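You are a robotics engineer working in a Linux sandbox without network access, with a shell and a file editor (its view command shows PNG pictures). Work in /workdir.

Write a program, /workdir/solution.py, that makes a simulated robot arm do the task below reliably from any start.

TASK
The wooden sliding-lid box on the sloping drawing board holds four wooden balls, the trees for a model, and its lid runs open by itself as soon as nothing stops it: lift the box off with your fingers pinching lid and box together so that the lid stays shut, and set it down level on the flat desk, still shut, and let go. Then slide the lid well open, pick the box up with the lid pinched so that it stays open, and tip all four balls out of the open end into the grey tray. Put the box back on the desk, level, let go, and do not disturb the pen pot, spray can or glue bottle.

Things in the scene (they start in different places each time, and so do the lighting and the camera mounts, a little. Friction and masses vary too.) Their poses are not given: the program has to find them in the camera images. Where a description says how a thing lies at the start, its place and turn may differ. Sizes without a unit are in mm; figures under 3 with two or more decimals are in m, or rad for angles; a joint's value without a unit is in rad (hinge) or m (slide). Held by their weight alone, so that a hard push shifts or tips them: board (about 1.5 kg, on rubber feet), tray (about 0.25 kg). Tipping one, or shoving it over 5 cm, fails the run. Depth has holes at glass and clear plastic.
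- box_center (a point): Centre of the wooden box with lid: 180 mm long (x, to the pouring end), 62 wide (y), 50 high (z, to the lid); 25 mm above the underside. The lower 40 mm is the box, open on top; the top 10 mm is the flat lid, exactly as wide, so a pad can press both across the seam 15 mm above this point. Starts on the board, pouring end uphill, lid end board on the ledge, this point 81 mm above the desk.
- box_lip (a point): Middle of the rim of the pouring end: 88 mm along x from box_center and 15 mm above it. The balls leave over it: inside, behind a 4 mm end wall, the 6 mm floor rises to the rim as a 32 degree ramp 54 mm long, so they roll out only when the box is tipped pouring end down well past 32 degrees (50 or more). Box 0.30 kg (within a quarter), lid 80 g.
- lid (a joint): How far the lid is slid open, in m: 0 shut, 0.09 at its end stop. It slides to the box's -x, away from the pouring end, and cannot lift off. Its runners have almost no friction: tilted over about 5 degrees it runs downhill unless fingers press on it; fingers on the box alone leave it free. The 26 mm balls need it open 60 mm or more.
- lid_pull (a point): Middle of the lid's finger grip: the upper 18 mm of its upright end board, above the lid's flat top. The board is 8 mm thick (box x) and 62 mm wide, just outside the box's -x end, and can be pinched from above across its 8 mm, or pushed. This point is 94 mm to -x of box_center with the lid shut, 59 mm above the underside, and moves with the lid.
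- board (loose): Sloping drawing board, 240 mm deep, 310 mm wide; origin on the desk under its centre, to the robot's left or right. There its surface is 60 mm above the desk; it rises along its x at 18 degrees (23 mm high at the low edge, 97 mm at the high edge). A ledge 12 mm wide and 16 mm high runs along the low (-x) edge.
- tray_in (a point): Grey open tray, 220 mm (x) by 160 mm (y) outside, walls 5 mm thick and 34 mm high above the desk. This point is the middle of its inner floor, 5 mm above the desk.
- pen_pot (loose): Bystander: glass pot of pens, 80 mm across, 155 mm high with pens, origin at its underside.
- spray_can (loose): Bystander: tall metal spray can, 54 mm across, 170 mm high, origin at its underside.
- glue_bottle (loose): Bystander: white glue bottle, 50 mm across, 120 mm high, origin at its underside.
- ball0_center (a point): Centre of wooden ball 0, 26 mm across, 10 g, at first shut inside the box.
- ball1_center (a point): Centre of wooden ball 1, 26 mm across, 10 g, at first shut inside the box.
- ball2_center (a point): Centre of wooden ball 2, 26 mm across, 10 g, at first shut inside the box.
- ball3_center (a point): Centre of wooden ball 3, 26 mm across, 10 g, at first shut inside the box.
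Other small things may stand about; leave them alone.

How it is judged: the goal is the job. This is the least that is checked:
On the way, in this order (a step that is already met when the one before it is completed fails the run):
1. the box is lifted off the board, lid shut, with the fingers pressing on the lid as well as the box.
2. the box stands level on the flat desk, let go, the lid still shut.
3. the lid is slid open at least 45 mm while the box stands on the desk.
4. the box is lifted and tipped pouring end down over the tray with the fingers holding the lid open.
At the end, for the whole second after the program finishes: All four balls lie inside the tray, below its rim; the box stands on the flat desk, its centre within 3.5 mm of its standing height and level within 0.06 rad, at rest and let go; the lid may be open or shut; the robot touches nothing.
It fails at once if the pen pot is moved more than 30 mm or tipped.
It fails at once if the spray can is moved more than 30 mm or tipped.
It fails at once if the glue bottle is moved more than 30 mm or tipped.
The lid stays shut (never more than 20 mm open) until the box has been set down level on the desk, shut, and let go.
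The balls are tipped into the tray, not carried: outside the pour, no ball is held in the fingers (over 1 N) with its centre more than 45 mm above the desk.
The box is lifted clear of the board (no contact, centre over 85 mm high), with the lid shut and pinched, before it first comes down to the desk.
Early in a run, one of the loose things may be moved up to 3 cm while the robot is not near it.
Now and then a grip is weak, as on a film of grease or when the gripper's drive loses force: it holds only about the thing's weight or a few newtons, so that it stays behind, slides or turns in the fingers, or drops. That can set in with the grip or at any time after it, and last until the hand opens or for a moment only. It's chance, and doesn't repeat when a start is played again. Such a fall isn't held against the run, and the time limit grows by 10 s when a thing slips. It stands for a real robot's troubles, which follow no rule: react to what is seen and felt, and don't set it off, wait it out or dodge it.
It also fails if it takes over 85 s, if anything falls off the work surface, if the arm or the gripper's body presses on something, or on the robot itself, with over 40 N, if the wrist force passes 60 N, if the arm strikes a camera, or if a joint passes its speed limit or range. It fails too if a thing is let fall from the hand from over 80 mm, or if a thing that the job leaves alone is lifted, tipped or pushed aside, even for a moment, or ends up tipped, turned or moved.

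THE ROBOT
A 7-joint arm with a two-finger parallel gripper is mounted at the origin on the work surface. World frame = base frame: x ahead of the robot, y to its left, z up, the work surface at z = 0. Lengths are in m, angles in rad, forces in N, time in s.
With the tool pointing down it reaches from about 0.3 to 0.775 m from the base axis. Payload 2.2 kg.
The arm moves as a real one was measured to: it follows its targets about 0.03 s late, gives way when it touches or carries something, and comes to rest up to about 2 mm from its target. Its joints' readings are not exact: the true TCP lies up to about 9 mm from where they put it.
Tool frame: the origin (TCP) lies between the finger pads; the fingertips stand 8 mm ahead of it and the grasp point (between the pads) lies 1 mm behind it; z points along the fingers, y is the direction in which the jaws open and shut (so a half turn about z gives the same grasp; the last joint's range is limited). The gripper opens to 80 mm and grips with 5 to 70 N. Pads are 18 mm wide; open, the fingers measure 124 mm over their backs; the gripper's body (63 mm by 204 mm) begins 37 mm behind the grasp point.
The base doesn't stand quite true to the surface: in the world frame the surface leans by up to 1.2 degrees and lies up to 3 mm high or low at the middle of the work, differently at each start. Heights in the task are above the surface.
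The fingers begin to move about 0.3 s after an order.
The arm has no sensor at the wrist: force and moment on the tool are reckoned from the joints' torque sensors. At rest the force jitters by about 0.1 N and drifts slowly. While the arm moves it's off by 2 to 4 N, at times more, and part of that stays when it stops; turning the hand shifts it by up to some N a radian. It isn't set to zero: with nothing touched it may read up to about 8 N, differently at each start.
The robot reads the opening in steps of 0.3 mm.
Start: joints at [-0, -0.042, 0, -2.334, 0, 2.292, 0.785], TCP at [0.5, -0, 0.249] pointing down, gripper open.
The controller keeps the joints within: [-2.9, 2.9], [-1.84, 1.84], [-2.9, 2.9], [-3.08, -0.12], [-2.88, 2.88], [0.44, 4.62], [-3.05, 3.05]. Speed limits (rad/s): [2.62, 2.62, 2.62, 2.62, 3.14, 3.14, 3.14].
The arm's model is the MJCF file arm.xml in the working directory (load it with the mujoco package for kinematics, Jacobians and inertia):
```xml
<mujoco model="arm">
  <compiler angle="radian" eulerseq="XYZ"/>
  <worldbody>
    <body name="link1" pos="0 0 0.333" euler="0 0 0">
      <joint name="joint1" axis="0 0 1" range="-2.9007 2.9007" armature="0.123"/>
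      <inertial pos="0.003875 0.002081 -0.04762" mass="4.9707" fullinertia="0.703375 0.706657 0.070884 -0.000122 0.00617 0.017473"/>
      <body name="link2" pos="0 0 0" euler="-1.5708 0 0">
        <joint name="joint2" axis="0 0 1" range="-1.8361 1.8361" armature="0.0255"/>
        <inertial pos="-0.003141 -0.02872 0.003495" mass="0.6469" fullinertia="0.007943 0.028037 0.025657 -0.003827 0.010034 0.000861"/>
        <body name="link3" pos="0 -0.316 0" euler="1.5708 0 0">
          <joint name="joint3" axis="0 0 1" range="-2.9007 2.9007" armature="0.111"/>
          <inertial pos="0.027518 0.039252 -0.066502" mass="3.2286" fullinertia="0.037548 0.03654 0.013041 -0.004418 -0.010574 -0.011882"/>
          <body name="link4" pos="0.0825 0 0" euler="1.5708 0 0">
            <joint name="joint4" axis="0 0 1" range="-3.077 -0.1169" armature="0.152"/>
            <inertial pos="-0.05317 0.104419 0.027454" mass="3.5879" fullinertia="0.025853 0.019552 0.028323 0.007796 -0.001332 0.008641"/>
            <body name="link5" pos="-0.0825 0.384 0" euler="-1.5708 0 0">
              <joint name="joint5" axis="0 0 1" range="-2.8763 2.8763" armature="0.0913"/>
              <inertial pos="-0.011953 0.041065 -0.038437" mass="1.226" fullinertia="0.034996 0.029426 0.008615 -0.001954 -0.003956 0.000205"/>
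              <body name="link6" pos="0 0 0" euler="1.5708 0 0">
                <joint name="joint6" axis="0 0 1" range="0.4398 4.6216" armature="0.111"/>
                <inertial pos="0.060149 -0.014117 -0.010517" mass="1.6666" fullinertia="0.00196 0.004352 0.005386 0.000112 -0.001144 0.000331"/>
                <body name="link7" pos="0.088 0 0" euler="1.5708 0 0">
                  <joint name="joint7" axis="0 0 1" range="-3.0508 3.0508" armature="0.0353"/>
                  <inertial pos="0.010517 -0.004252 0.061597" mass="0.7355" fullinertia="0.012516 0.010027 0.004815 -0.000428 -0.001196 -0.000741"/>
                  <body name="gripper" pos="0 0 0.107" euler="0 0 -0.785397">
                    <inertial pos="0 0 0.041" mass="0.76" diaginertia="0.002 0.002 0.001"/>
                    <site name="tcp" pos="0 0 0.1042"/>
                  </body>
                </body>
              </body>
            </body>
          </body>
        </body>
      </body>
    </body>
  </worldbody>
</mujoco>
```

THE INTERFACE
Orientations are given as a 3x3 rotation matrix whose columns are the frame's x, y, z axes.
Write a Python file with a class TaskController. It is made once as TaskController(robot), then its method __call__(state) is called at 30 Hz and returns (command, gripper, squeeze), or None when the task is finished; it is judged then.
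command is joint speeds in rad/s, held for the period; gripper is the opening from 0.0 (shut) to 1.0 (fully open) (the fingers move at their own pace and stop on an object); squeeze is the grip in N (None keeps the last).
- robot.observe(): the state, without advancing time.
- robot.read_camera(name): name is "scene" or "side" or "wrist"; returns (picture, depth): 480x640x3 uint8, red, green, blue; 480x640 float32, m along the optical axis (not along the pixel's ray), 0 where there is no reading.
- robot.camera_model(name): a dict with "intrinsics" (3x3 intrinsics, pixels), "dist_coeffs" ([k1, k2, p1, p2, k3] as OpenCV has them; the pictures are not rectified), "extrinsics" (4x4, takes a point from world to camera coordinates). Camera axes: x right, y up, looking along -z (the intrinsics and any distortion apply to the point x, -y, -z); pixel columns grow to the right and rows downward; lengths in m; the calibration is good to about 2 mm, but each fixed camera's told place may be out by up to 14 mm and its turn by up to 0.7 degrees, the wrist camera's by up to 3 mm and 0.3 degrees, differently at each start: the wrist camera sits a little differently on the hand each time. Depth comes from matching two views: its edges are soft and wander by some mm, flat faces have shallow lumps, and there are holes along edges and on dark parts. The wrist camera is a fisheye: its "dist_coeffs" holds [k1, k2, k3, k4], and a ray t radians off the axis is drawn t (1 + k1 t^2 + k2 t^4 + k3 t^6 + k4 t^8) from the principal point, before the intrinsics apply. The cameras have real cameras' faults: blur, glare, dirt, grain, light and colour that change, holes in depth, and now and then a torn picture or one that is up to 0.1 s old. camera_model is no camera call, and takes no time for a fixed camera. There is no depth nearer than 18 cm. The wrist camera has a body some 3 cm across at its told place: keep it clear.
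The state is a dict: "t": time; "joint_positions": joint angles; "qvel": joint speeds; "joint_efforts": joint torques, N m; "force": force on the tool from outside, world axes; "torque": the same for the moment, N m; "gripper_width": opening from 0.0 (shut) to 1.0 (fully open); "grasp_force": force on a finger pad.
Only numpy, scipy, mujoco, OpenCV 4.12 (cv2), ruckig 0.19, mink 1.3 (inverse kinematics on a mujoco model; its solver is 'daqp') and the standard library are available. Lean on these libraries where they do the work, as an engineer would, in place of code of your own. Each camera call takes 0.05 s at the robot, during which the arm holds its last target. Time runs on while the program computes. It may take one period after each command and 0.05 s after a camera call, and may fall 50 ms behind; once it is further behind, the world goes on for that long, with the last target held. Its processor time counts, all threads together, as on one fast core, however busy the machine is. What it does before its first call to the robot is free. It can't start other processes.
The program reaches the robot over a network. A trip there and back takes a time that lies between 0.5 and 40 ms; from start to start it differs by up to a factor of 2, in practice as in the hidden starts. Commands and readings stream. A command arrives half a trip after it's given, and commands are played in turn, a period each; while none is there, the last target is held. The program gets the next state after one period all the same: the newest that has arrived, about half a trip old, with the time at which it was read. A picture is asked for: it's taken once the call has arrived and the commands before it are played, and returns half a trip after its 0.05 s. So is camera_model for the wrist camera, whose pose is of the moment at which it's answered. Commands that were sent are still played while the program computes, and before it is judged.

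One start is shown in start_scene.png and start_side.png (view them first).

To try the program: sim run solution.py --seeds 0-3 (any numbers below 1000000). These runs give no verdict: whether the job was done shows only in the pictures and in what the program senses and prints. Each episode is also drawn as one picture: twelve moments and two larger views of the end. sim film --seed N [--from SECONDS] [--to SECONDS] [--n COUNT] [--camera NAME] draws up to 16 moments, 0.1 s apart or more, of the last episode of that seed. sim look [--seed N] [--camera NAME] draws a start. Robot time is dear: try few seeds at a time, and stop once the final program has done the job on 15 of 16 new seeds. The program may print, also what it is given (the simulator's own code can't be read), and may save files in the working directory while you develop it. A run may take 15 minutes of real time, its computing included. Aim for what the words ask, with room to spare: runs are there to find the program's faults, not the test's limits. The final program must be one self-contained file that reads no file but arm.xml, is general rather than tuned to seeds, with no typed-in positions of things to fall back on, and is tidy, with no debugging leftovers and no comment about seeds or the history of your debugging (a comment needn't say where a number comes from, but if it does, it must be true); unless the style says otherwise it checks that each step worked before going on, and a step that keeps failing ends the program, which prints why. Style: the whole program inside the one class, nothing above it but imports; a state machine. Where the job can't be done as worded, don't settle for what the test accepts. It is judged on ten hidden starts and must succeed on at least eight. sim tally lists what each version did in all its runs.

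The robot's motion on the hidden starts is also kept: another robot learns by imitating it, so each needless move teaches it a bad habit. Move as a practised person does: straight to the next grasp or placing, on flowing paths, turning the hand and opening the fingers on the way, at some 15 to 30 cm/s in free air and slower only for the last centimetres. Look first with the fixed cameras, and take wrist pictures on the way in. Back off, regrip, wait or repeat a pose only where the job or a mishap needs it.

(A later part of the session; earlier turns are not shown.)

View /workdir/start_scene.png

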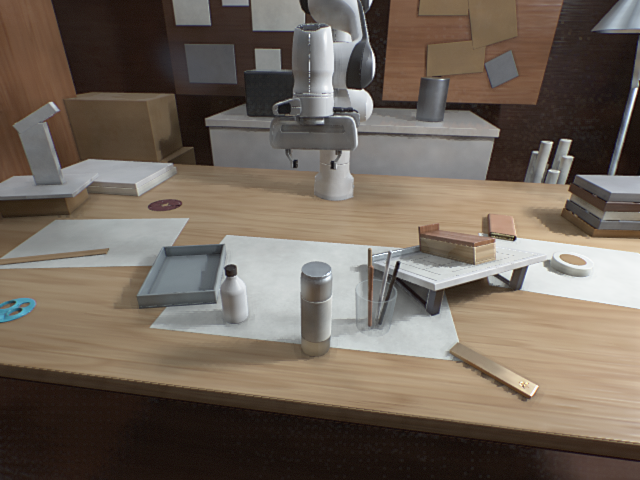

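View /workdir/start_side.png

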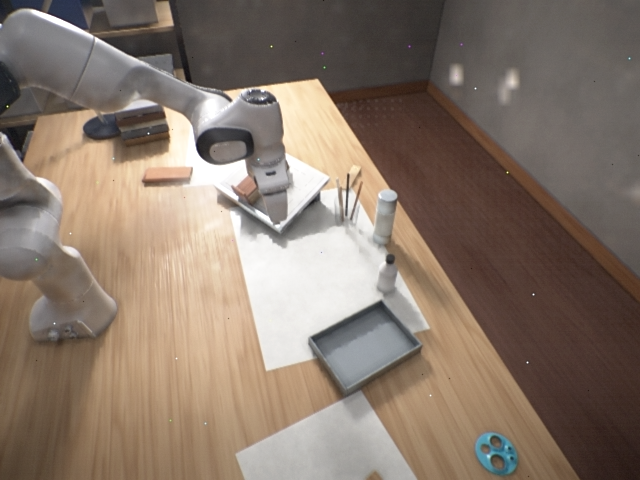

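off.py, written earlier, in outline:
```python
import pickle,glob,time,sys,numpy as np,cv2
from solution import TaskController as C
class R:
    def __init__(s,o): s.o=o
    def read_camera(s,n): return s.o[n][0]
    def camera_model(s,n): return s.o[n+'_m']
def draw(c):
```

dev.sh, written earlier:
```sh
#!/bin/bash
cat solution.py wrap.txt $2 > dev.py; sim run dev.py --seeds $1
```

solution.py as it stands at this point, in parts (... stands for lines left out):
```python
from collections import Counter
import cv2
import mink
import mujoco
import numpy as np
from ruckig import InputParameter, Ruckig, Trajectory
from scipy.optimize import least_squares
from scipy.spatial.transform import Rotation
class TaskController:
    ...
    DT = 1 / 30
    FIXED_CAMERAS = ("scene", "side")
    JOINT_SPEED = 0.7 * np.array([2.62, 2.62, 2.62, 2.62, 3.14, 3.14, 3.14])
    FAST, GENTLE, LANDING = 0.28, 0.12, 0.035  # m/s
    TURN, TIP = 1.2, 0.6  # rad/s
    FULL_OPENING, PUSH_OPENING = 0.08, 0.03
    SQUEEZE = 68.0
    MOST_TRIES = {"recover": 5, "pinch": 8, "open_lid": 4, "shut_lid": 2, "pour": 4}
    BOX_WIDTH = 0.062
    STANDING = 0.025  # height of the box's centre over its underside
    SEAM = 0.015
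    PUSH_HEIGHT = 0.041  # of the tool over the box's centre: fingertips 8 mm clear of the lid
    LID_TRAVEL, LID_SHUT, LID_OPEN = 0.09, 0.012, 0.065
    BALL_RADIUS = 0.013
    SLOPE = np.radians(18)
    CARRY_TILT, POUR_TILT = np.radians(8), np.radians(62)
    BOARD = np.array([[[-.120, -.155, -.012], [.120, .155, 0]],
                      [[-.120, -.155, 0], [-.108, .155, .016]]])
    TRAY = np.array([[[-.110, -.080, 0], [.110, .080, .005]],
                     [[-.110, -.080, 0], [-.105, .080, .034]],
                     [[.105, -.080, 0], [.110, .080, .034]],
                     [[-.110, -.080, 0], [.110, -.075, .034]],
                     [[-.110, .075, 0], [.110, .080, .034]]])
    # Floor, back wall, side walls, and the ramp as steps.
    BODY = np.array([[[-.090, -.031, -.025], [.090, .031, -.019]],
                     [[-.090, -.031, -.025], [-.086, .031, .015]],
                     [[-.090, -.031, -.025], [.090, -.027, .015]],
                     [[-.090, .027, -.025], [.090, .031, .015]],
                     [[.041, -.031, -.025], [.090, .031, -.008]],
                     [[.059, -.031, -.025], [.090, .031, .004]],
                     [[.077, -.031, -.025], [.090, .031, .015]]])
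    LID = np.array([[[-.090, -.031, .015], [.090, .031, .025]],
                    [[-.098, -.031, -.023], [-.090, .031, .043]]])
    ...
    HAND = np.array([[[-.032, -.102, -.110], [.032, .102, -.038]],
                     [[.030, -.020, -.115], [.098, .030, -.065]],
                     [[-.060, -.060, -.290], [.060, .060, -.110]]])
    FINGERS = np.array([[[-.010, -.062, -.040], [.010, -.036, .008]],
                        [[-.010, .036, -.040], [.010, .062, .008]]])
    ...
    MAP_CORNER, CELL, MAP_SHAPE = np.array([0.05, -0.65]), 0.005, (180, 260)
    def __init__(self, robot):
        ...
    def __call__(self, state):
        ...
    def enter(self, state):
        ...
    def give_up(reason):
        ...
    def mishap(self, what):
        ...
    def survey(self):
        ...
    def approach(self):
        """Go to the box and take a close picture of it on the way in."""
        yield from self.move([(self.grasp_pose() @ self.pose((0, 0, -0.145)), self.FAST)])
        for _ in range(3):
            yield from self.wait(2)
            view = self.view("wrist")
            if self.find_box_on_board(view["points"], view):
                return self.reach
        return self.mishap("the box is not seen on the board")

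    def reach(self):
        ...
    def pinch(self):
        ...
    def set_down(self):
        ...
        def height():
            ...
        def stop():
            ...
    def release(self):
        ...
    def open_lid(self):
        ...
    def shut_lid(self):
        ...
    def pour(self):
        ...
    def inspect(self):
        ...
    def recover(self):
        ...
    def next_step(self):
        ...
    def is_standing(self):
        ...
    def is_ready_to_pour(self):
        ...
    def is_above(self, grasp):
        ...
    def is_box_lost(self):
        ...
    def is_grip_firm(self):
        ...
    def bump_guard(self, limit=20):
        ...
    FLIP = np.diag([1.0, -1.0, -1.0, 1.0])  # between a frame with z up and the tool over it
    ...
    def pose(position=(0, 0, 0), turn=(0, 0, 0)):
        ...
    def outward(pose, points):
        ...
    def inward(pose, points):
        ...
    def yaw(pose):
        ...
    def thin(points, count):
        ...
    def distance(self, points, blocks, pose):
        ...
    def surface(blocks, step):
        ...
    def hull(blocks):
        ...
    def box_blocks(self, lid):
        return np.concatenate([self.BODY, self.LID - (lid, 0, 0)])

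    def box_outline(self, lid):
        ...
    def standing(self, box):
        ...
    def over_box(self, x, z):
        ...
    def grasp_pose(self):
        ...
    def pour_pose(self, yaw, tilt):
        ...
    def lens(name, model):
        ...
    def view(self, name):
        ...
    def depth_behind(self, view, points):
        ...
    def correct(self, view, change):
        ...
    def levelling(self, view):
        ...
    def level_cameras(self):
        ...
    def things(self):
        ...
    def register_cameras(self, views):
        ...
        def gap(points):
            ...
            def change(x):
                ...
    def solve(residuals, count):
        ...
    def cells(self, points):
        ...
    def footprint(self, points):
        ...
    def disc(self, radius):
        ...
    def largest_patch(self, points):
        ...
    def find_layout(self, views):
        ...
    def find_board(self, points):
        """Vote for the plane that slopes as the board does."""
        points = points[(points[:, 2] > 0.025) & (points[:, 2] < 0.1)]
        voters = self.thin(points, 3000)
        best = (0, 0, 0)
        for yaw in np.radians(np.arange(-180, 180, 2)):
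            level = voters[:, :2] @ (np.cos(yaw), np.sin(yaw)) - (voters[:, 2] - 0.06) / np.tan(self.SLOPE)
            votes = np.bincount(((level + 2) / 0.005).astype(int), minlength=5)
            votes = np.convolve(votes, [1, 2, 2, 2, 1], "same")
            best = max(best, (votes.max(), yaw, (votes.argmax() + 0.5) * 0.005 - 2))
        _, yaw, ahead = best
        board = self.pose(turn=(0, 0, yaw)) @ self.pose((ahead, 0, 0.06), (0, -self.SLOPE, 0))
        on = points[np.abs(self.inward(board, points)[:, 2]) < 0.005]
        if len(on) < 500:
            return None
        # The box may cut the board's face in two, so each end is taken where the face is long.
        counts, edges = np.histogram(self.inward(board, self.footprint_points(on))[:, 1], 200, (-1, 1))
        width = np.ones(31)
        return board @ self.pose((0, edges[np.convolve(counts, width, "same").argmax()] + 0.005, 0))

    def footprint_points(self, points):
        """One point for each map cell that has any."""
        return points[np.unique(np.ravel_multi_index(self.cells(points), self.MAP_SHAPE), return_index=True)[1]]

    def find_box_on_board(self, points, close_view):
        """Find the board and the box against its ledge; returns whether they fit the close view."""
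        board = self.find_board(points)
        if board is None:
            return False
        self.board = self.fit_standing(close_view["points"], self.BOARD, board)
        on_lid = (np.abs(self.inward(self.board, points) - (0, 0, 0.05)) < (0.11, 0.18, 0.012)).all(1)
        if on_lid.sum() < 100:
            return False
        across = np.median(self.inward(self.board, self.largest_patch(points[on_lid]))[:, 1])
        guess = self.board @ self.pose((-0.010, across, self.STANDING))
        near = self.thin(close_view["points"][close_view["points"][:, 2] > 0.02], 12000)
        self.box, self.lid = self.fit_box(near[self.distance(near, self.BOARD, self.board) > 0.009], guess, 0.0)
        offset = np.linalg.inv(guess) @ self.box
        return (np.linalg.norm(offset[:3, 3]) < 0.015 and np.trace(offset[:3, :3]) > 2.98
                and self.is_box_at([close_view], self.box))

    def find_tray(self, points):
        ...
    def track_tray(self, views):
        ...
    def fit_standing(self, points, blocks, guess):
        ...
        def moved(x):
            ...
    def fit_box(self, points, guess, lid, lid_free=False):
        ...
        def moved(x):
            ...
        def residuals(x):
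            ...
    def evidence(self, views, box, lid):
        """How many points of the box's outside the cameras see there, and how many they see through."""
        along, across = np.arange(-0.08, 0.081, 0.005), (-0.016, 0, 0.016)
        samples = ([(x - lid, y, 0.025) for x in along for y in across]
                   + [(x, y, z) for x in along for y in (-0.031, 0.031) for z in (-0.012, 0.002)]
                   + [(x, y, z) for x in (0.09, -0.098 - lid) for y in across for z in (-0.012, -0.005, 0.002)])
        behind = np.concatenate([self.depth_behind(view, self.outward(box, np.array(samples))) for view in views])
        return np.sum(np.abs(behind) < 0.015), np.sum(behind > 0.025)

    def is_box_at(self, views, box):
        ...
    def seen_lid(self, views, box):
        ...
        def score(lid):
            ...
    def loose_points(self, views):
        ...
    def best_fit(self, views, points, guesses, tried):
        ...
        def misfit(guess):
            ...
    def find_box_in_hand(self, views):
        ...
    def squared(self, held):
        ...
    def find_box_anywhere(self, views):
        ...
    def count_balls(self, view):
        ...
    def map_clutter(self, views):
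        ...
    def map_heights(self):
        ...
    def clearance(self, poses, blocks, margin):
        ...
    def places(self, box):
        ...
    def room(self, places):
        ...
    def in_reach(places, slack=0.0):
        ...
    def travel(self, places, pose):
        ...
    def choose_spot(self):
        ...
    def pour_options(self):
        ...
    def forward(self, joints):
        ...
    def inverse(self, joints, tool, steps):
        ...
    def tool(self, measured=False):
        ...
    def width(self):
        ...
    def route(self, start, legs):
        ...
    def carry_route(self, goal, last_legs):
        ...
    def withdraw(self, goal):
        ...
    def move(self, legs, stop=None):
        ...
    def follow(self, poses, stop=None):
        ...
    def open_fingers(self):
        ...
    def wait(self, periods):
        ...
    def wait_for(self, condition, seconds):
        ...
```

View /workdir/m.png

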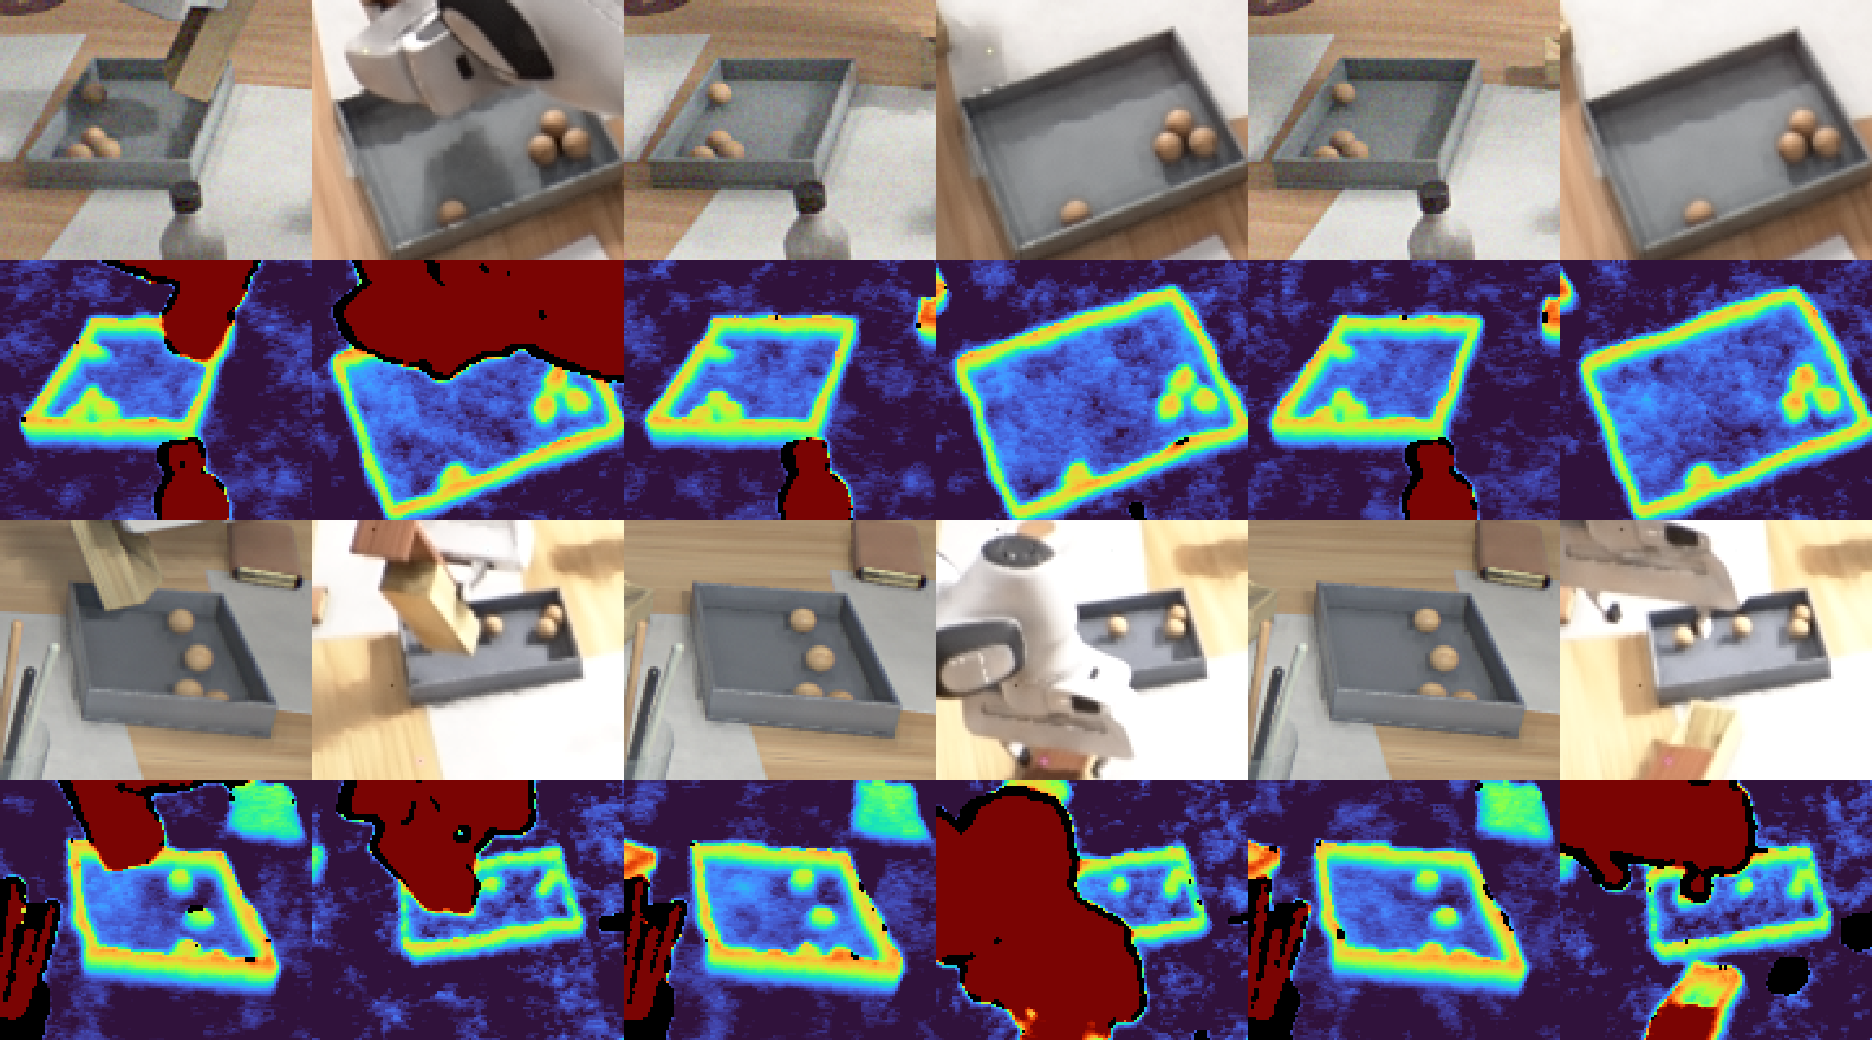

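```bash
cd /workdir; python - <<'E'
s=open('solution.py').read()
s=s.replace("""    # Floor, back wall, side walls, and the ramp as steps.""","    # Floor, side walls, and the ramp as steps.")
s=s.replace("""                     [[-.090, -.031, -.025], [-.086, .031, .015]],
""","")
s=s.replace("""        return np.concatenate([self.BODY, self.LID - (lid, 0, 0)])
""","""        covered = [[[-.090, -.031, -.025], [.090 - lid, .031, .025]]]
        return np.concatenate([covered, self.BODY, self.LID - (lid, 0, 0)])
""")
a=s.index("        # The box may cut the board");b=s.index("    def footprint_points")
s=s[:a]+"""        # Across the slope, the board is the strip of its width that holds most of this plane.
        across = self.inward(board, self.footprint_points(on))[:, 1]
        counts, edges = np.histogram(across, 200, (-1, 1))
        across = across[np.abs(across - edges[np.convolve(counts, np.ones(31), "same").argmax()]) < 0.18]
        return board @ self.pose((0, np.percentile(across, [1, 99]).mean(), 0))

"""+s[b:]
open('solution.py','w').write(s)
E
cat > t.py <<'E'
from off import *
for f in sorted(glob.glob('d/start*')):
    o=pickle.load(open(f,'rb'));c=C(R(o));v=c.level_cameras();print(f,c.find_layout(v),c.box[:3,3],(np.linalg.inv(c.board)@c.box)[:3,3],[tuple(map(int,c.evidence([w],c.box,0))) for w in v])
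E
python t.py
```

```text
d/start_0.0426.pkl True [ 0.5286 -0.1591  0.0803] [-0.0091  0.0388  0.0243] [(172, 0), (70, 53), (56, 25)]
d/start_0.0510.pkl True [0.5788 0.2913 0.0807] [-0.0082  0.0558  0.0245] [(171, 0), (47, 1), (169, 0)]
d/start_0.0559.pkl True [0.6198 0.0842 0.0805] [-0.0092 -0.062   0.0246] [(139, 0), (167, 8), (68, 0)]
d/start_0.0585.pkl True [0.4825 0.281  0.0805] [-0.0082  0.0452  0.0242] [(175, 0), (91, 5), (55, 25)]
d/start_0.0653.pkl True [ 0.5128 -0.2134  0.0803] [-0.0093 -0.      0.0243] [(174, 0), (166, 3), (91, 0)]
d/start_0.0703.pkl True [0.5568 0.2478 0.0807] [-0.0083  0.0515  0.0244] [(169, 0), (46, 3), (69, 58)]
d/start_0.0712.pkl True [ 0.5882 -0.2395  0.0804] [-0.0091 -0.0268  0.0244] [(161, 0), (170, 1), (161, 0)]
d/start_0.0856.pkl True [ 0.564  -0.2534  0.0805] [-0.0089 -0.014   0.0245] [(171, 0), (147, 0), (103, 24)]
d/start_0.0863.pkl True [0.4917 0.2619 0.0808] [-0.0082 -0.0285  0.0245] [(168, 0), (54, 5), (97, 30)]
d/start_0.0906.pkl False [0.478  0.345  0.0808] [-0.0087 -0.0183  0.0247] [(175, 0), (87, 0), (81, 3)]
d/start_0.0924.pkl True [0.4998 0.305  0.0805] [-0.0087  0.0087  0.0244] [(175, 0), (91, 0), (95, 0)]
```

```bash
cd /workdir; cat > t.py <<'E'
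from off import *
def xs(c,P):
    L=c.inward(c.box,P);im=np.full((300,1000,3),255,np.uint8)
    a=L[(abs(L[:,0])<.08)&(abs(L[:,1])<.06)];b=L[(abs(L[:,1])<.02)&(abs(L[:,0]+.03)<.17)]
    for p in a: cv2.circle(im,(int(150+p[1]*2500),int(150-p[2]*2500)),0,(200,0,0))
    for p in b: cv2.circle(im,(int(750+p[0]*2200),int(150-p[2]*2200)),0,(200,0,0))
    for lo,hi in c.box_outline(c.lid):
        cv2.rectangle(im,(int(150+lo[1]*2500),int(150-lo[2]*2500)),(int(150+hi[1]*2500),int(150-hi[2]*2500)),(0,0,255))
        cv2.rectangle(im,(int(750+lo[0]*2200),int(150-lo[2]*2200)),(int(750+hi[0]*2200),int(150-hi[2]*2200)),(0,0,255))
    return im
if __name__=='__main__':
  t=[]
  for k in ['0.0653','0.0712','0.0906','0.0426']:
    o=pickle.load(open(f'd/start_{k}.pkl','rb'));c=C(R(o));v=c.level_cameras();P=np.vstack([w['points'] for w in v]);print(c.find_box_on_board(P,v[0]),c.find_tray(P) is None);t.append(xs(c,v[0]['points']))
  for k in ['0.0703','0.0426']:
    o=pickle.load(open(f'd/run_{k}.pkl','rb'));s=o['snap'][3];m=[e[2] for e in o['models'] if e[1]=='wrist'][1]
    c=C(R({'wrist':[(s['picture'],s['depth'])],'wrist_m':m}));c.base=o['base'];v=c.view('wrist');print(c.find_box_on_board(v['points'],v),c.box[:3,3],o['snap'][4]['attrs']['box'][:3,3]);t.append(xs(c,v['points']))
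  cv2.imwrite('m.png',np.hstack([np.vstack(t[:3]),np.vstack(t[3:])]))
E
python t.py
```

View /workdir/m.png

```text
True False
True False
False False
True False
True [0.5573 0.2477 0.0802] [0.5573 0.2485 0.0802]
True [ 0.5355 -0.1559  0.0809] [ 0.5338 -0.1525  0.0809]
```

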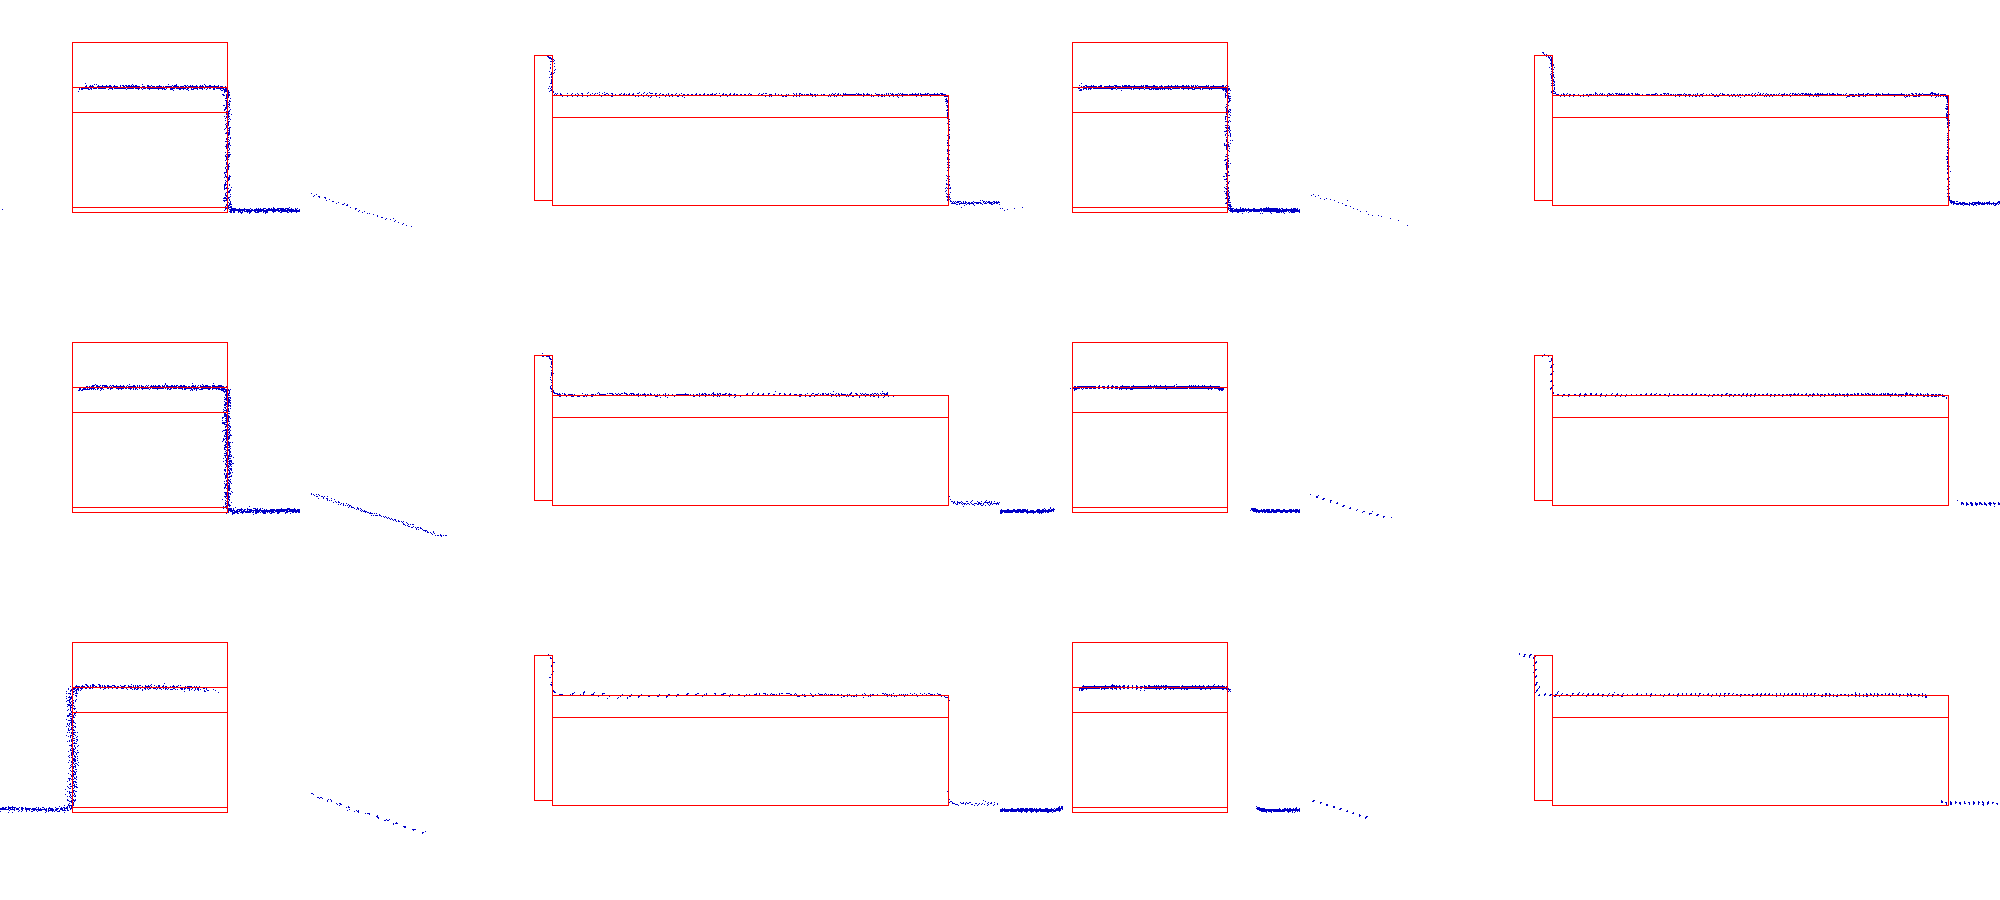

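```bash
cd /workdir; python - <<'E'
s=open('solution.py').read()
a=s.index("        on_lid = (np.abs(");b=s.index("        offset = np.linalg.inv(guess) @ self.box")
s=s[:a]+'''        near = self.thin(close_view["points"][close_view["points"][:, 2] > 0.02], 20000)
        near = near[self.distance(near, self.BOARD, self.board) > 0.009]
        on_lid = (np.abs(self.inward(self.board, near) - (0, 0, 0.05)) < (0.1, 0.18, 0.006)).all(1)
        if on_lid.sum() < 60:
            return False
        lid = self.inward(self.board, self.largest_patch(near[on_lid]))
        guess = self.board @ self.pose((-0.010, np.percentile(lid[:, 1], [2, 98]).mean(), np.median(lid[:, 2]) - 0.025))
        # The face of the end board over the lid gives the place along the slope.
        local = self.inward(guess, near)
        face = local[(np.abs(local - (-0.09, 0, 0.034)) < (0.025, 0.025, 0.005)).all(1), 0]
        if len(face):
            guess = guess @ self.pose((np.median(face) + 0.089, 0, 0))
        self.box, self.lid = self.fit_box(near, guess, 0.0)
'''+s[b:]
s=s.replace("(0, 0, -0.145)","(0, 0, -0.155)")
open('solution.py','w').write(s)
E
python t.py; OMP_NUM_THREADS=1 python off.py | grep -v shift
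```

View /workdir/m.png

```text
True False
True False
True False
True False
True [0.5566 0.2459 0.0802] [0.5573 0.2485 0.0802]
True [ 0.5275 -0.156   0.0786] [ 0.5338 -0.1525  0.0809]
d/start_0.0426.pkl 0.39 0.07 box [ 0.5286 -0.1591  0.0803] rel [-0.0091  0.0388  0.0243] [-0.   0.  -0.1] tray [0.4888 0.3762] spot [0.5  0.14] 30.0
d/start_0.0510.pkl 0.39 0.06 box [0.5788 0.2913 0.0807] rel [-0.0082  0.0558  0.0245] [ 0.  -0.1 -0. ] tray [ 0.4863 -0.1627] spot [0.28 0.18] -60.0
d/start_0.0559.pkl 0.34 0.06 box [0.6198 0.0842 0.0805] rel [-0.0092 -0.062   0.0246] [-0.2 -0.  -0.2] tray [ 0.6592 -0.159 ] spot [ 0.42 -0.02] -60.0
d/start_0.0585.pkl 0.40 0.07 box [0.4825 0.281  0.0805] rel [-0.0082  0.0452  0.0242] [ 0.1  0.1 -0.3] tray [ 0.5576 -0.3216] spot [ 0.48 -0.12] -30.0
d/start_0.0653.pkl 0.38 0.08 box [ 0.5128 -0.2134  0.0803] rel [-0.0093  0.      0.0243] [ 0.   0.1 -0.1] tray [0.4695 0.354 ] spot [0.48 0.12] 30.0
d/start_0.0703.pkl 0.37 0.06 box [0.5568 0.2478 0.0807] rel [-0.0083  0.0515  0.0244] [-0.4  0.2 -0.2] tray [ 0.521 -0.265] spot [ 0.36 -0.06] -75.0
d/start_0.0712.pkl 0.34 0.07 box [ 0.5881 -0.2395  0.0804] rel [-0.0092 -0.0268  0.0244] [0.  0.1 0.1] tray [0.4493 0.2982] spot [0.48 0.06] 30.0
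d/start_0.0856.pkl 0.36 0.05 box [ 0.564  -0.2534  0.0805] rel [-0.0089 -0.014   0.0245] [ 0.4  0.1 -0. ] tray [0.5737 0.2262] spot [0.4  0.02] 60.0
d/start_0.0863.pkl 0.38 0.07 box [0.4917 0.2619 0.0808] rel [-0.0082 -0.0285  0.0245] [-0.1 -0.  -0.3] tray [ 0.5246 -0.2834] spot [ 0.46 -0.06] -45.0
d/start_0.0906.pkl 0.35 0.07 box [0.478  0.345  0.0808] rel [-0.0087 -0.0183  0.0247] [ 0.8 -0.  -0.3] tray [ 0.4676 -0.3502] spot [ 0.42 -0.06] -60.0
d/start_0.0924.pkl 0.35 0.06 box [0.4998 0.305  0.0806] rel [-0.0087  0.0087  0.0244] [ 0.4  0.1 -0.1] tray [ 0.5446 -0.3202] spot [ 0.48 -0.1 ] -30.0
```

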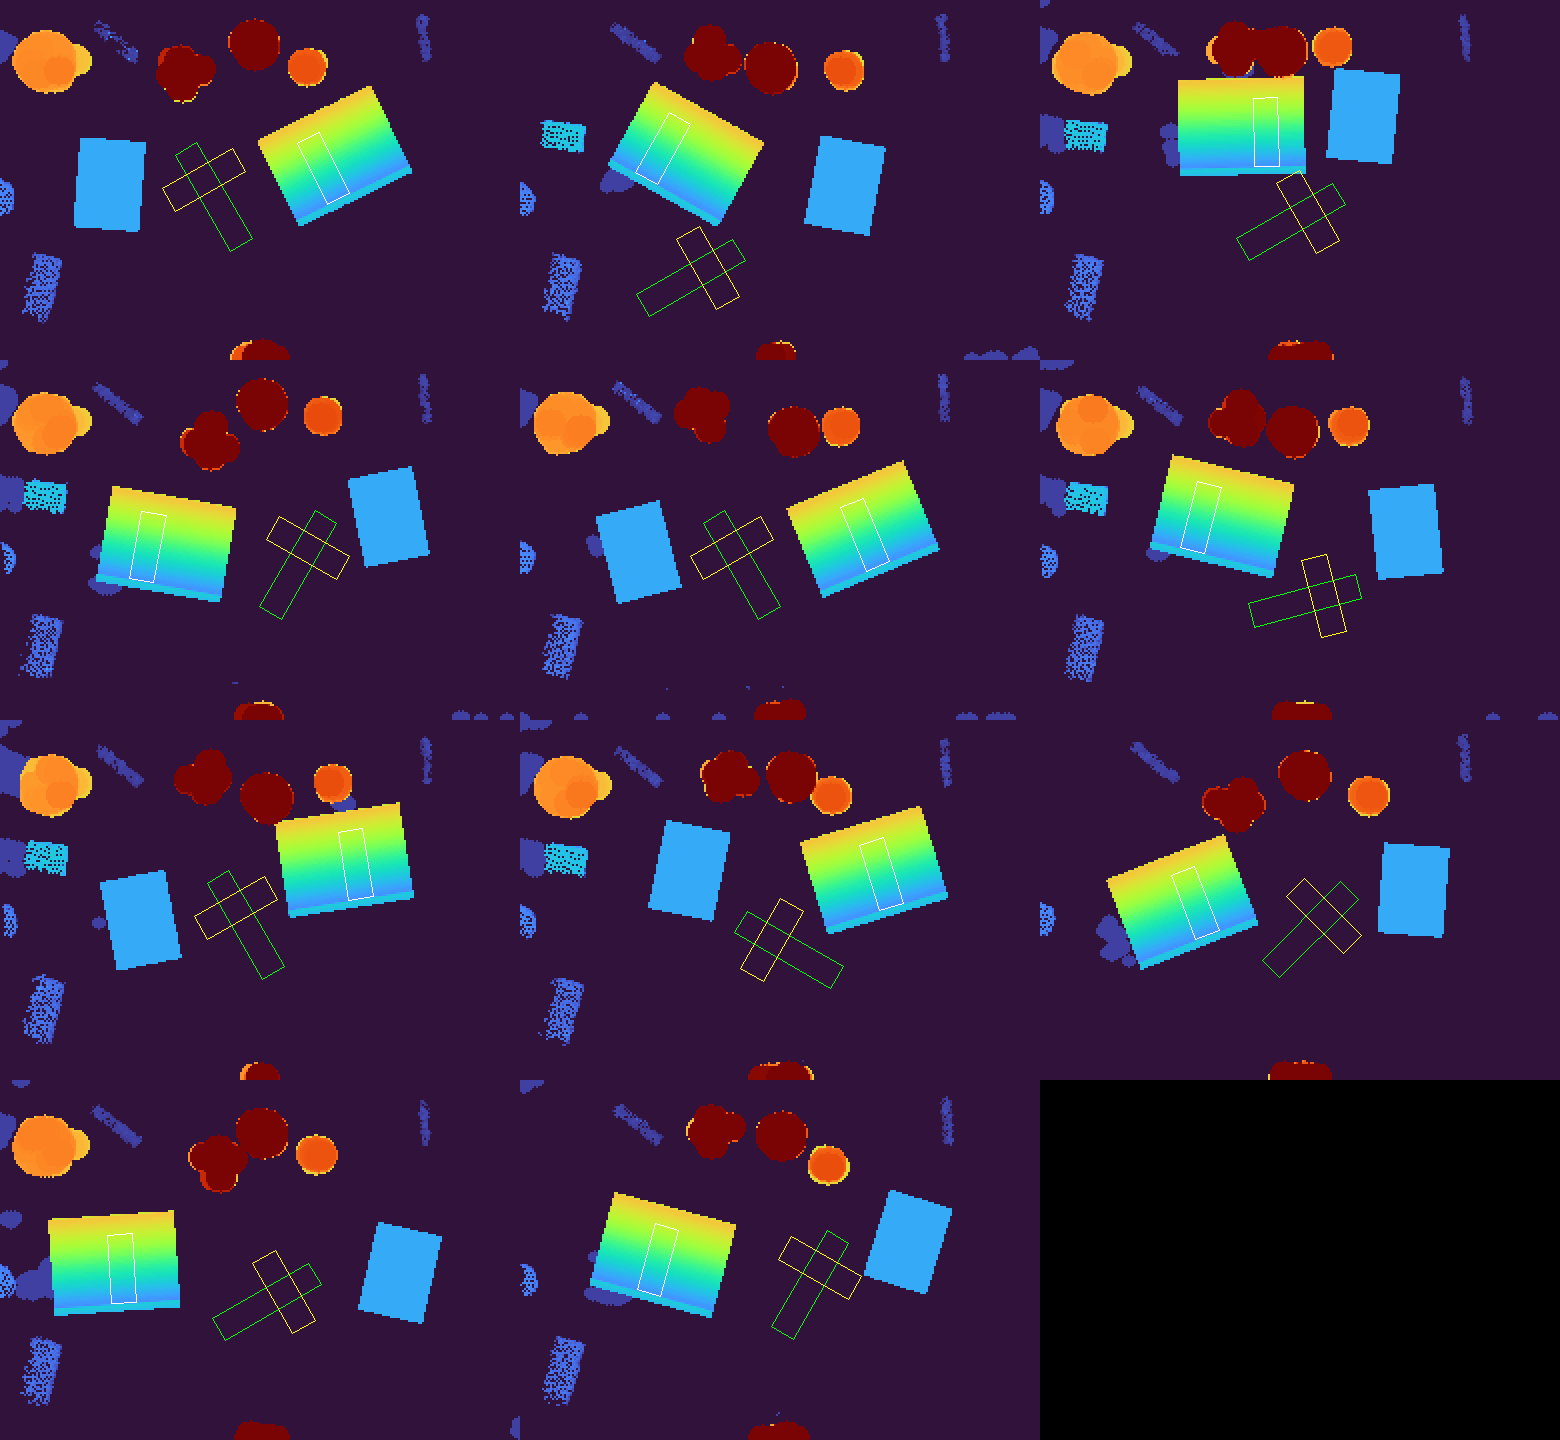

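```bash
cd /workdir; python - <<'E'
s=open('solution.py').read()
a=s.index("        along, across = np.arange(-0.08");b=s.index("        return np.sum(np.abs(behind)")
s=s[:a]+'''        along, across, up = np.arange(-0.08, 0.081, 0.005), (-0.016, 0, 0.016), (-0.012, -0.005, 0.002)
        faces = {(0, 0, 1): [(x - lid, y, 0.025) for x in along for y in across],
                 (0, 1, 0): [(x, 0.031, z) for x in along for z in up],
                 (0, -1, 0): [(x, -0.031, z) for x in along for z in up],
                 (1, 0, 0): [(0.09, y, z) for y in across for z in up],
                 (-1, 0, 0): [(-0.098 - lid, y, z) for y in across for z in up]}
        behind = [np.nan]
        for view in views:
            eye = self.inward(box, view["pose"][:3, 3])
            facing = [point for normal, face in faces.items() if eye @ normal > 0.3 * np.linalg.norm(eye)
                      for point in face]
            if facing:
                behind = np.r_[behind, self.depth_behind(view, self.outward(box, np.array(facing)))]
'''+s[b:]
s=s.replace("behind = [np.nan]","behind = np.zeros(0)")
open('solution.py','w').write(s)
E
./dev.sh 2-5
```

```text
seed 2: ran (20.51 s, 0.3 s of it while the program computed)
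  peaks (forces smoothed over 0.04 s; joint_speed as a share of its limit): {'wrist_N': 11.63, 'joint_speed': 0.72}
  printed:
        at survey True [207, 0]
    0.00 approach (array([0.4999, 0.3053, 0.0806]), array([ -2.3, -17.9, -15.2]), 0.0) w80.1 f0
        at approach True [99, 0]
    2.15 reach (array([0.4994, 0.3021, 0.0815]), array([ -2.5, -18.1, -15.3]), 0.0) w80.1 f0
    3.48 pinch (array([0.4994, 0.3021, 0.0815]), array([ -2.5, -18.1, -15.3]), 0.0) w80.1 f0
    4.04 set_down (array([0.4994, 0.3021, 0.0815]), array([ -2.5, -18.1, -15.3]), 0.0) w61.2 f68
    7.14 release (array([ 0.4994, -0.0599,  0.025 ]), array([  0. ,   0. , -29.9]), 0.0) w61.2 f68
        at release True [229, 0]
    7.57 open_lid (array([ 0.4994, -0.0599,  0.025 ]), array([  0. ,   0. , -29.9]), 0.0) w68.9 f0
    10.63 pinch (array([ 0.4994, -0.0599,  0.025 ]), array([  0. ,   0. , -29.9]), 0.09) w80.1 f0
    11.19 pour (array([ 0.4994, -0.0599,  0.025 ]), array([  0. ,   0. , -29.9]), 0.09) w61.2 f68
        at pour True [205, 0]
    14.26 set_down (array([ 0.5275, -0.2521,  0.1339]), array([ 32.3,  55.5, -53.7]), 0.09) w61.2 f68
    16.88 release (array([ 0.4987, -0.0599,  0.025 ]), array([  0. ,   0. , -29.8]), 0.09) w61.2 f68
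        at release True [189, 2]
    17.31 inspect (array([ 0.4987, -0.0599,  0.025 ]), array([  0. ,   0. , -29.8]), 0.09) w68.9 f0
        at inspect True [237, 1]
    Done: four balls lie in the tray and the box stands on the desk.
    19.01 None (array([ 0.4987, -0.0599,  0.025 ]), array([  0. ,   0. , -29.8]), 0.09) w80.1 f0
    key 0.0924
seed 3: ran (20.26 s, 0.27 s of it while the program computed)
  peaks (forces smoothed over 0.04 s; joint_speed as a share of its limit): {'wrist_N': 14.01, 'joint_speed': 0.75}
  printed:
        at survey True [205, 0]
    0.00 approach (array([ 0.5639, -0.2535,  0.0805]), array([  2.8, -17.6,  16.9]), 0.0) w80.1 f0
        at approach True [99, 0]
    1.92 reach (array([ 0.5641, -0.2507,  0.0792]), array([  3.2, -17.8,  17. ]), 0.0) w80.1 f0
    3.27 pinch (array([ 0.5641, -0.2507,  0.0792]), array([  3.2, -17.8,  17. ]), 0.0) w80.1 f0
    3.83 set_down (array([ 0.5641, -0.2507,  0.0792]), array([  3.2, -17.8,  17. ]), 0.0) w61.2 f68
    6.99 release (array([0.3991, 0.02  , 0.025 ]), array([ 0.,  0., 60.]), 0.0) w61.2 f68
        at release True [274, 0]
    7.42 open_lid (array([0.3991, 0.02  , 0.025 ]), array([ 0.,  0., 60.]), 0.0) w68.9 f0
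    10.52 pinch (array([0.3991, 0.02  , 0.025 ]), array([ 0.,  0., 60.]), 0.09) w80.1 f0
    11.07 pour (array([0.3991, 0.02  , 0.025 ]), array([ 0.,  0., 60.]), 0.09) w61.2 f68
        at pour True [158, 4]
    14.04 set_down (array([0.5599, 0.1586, 0.1337]), array([-32.2,  55.7,  54. ]), 0.09) w61.2 f68
    16.63 release (array([0.3982, 0.0205, 0.025 ]), array([ 0.,  0., 60.]), 0.09) w61.2 f68
        at release True [291, 0]
    17.06 inspect (array([0.3982, 0.0205, 0.025 ]), array([ 0.,  0., 60.]), 0.09) w68.9 f0
        at inspect True [413, 0]
    Done: four balls lie in the tray and the box stands on the desk.
    18.76 None (array([0.3982, 0.0205, 0.025 ]), array([ 0.,  0., 60.]), 0.09) w80.1 f0
    key 0.0856
seed 4: ran (21.47 s, 0.35 s of it while the program computed)
  peaks (forces smoothed over 0.04 s; joint_speed as a share of its limit): {'wrist_N': 15.5, 'joint_speed': 0.73}
  printed:
        at survey True [204, 0]
    0.00 approach (array([0.5789, 0.2912, 0.0808]), array([ -4.6, -17.8, -29.1]), 0.0) w80.1 f0
        at approach True [99, 0]
    2.10 reach (array([0.58  , 0.2879, 0.0824]), array([ -4.7, -17.9, -28.7]), 0.0) w80.1 f0
    3.43 pinch (array([0.58  , 0.2879, 0.0824]), array([ -4.7, -17.9, -28.7]), 0.0) w80.1 f0
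    3.98 set_down (array([0.58  , 0.2879, 0.0824]), array([ -4.7, -17.9, -28.7]), 0.0) w61.2 f68
    7.12 release (array([0.2796, 0.1795, 0.025 ]), array([  0. ,   0. , -74.9]), 0.0) w61.2 f68
        at release True [229, 0]
    7.54 open_lid (array([0.2796, 0.1795, 0.025 ]), array([  0. ,   0. , -74.9]), 0.0) w68.9 f0
    10.61 pinch (array([0.2796, 0.1795, 0.025 ]), array([  0. ,   0. , -74.9]), 0.09) w80.1 f0
    11.17 pour (array([0.2796, 0.1795, 0.025 ]), array([  0. ,   0. , -74.9]), 0.09) w61.2 f68
        at pour True [316, 0]
    14.63 set_down (array([ 0.4694, -0.1105,  0.134 ]), array([ 32.2,  55.6, -53.6]), 0.09) w61.2 f68
    17.32 release (array([0.2797, 0.1791, 0.025 ]), array([  0. ,   0. , -74.9]), 0.09) w61.2 f68
        at release True [186, 0]
    17.75 inspect (array([0.2797, 0.1791, 0.025 ]), array([  0. ,   0. , -74.9]), 0.09) w68.9 f0
        at inspect True [306, 0]
    Done: four balls lie in the tray and the box stands on the desk.
    19.92 None (array([0.2797, 0.1791, 0.025 ]), array([  0. ,   0. , -74.9]), 0.09) w80.1 f0
    key 0.0510
seed 5: ran (21.79 s, 0.35 s of it while the program computed)
  peaks (forces smoothed over 0.04 s; joint_speed as a share of its limit): {'wrist_N': 10.63, 'joint_speed': 0.47}
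  printed:
        at survey True [198, 0]
    0.00 approach (array([ 0.4993, -0.3169,  0.0811]), array([ -5.3, -17.5, -33.4]), 0.0) w80.1 f0
        at approach True [99, 0]
    2.03 reach (array([ 0.5006, -0.3126,  0.0787]), array([ -4.7, -17.3, -32.9]), 0.0) w80.1 f0
    3.42 pinch (array([ 0.5006, -0.3126,  0.0787]), array([ -4.7, -17.3, -32.9]), 0.0) w80.1 f0
    3.98 set_down (array([ 0.5006, -0.3126,  0.0787]), array([ -4.7, -17.3, -32.9]), 0.0) w61.2 f68
    6.88 release (array([0.5187, 0.0198, 0.025 ]), array([  0.,   0., -30.]), 0.0) w61.2 f68
        at release True [236, 0]
    7.31 open_lid (array([0.5187, 0.0198, 0.025 ]), array([  0.,   0., -30.]), 0.0) w68.9 f0
    10.38 pinch (array([0.5187, 0.0198, 0.025 ]), array([  0.,   0., -30.]), 0.09) w80.1 f0
    10.95 pour (array([0.5187, 0.0198, 0.025 ]), array([  0.,   0., -30.]), 0.09) w61.2 f68
        at pour True [181, 0]
    14.75 set_down (array([0.6038, 0.1292, 0.1331]), array([-32.2,  55.7,  54. ]), 0.09) w61.2 f68
    18.09 release (array([0.5179, 0.0196, 0.025 ]), array([  0. ,   0. , -29.9]), 0.09) w61.2 f68
        at release True [213, 0]
    18.52 inspect (array([0.5179, 0.0196, 0.025 ]), array([  0. ,   0. , -29.9]), 0.09) w68.9 f0
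        at inspect True [385, 0]
    Done: four balls lie in the tray and the box stands on the desk.
    20.19 None (array([0.5179, 0.0196, 0.025 ]), array([  0. ,   0. , -29.9]), 0.09) w80.1 f0
    key 0.0906
seed 2 drawn, picture: /workdir/pics/film_18_2.png
seed 3 drawn, picture: /workdir/pics/film_18_3.png
seed 4 drawn, picture: /workdir/pics/film_18_4.png
seed 5 drawn, picture: /workdir/pics/film_18_5.png
4 run
```

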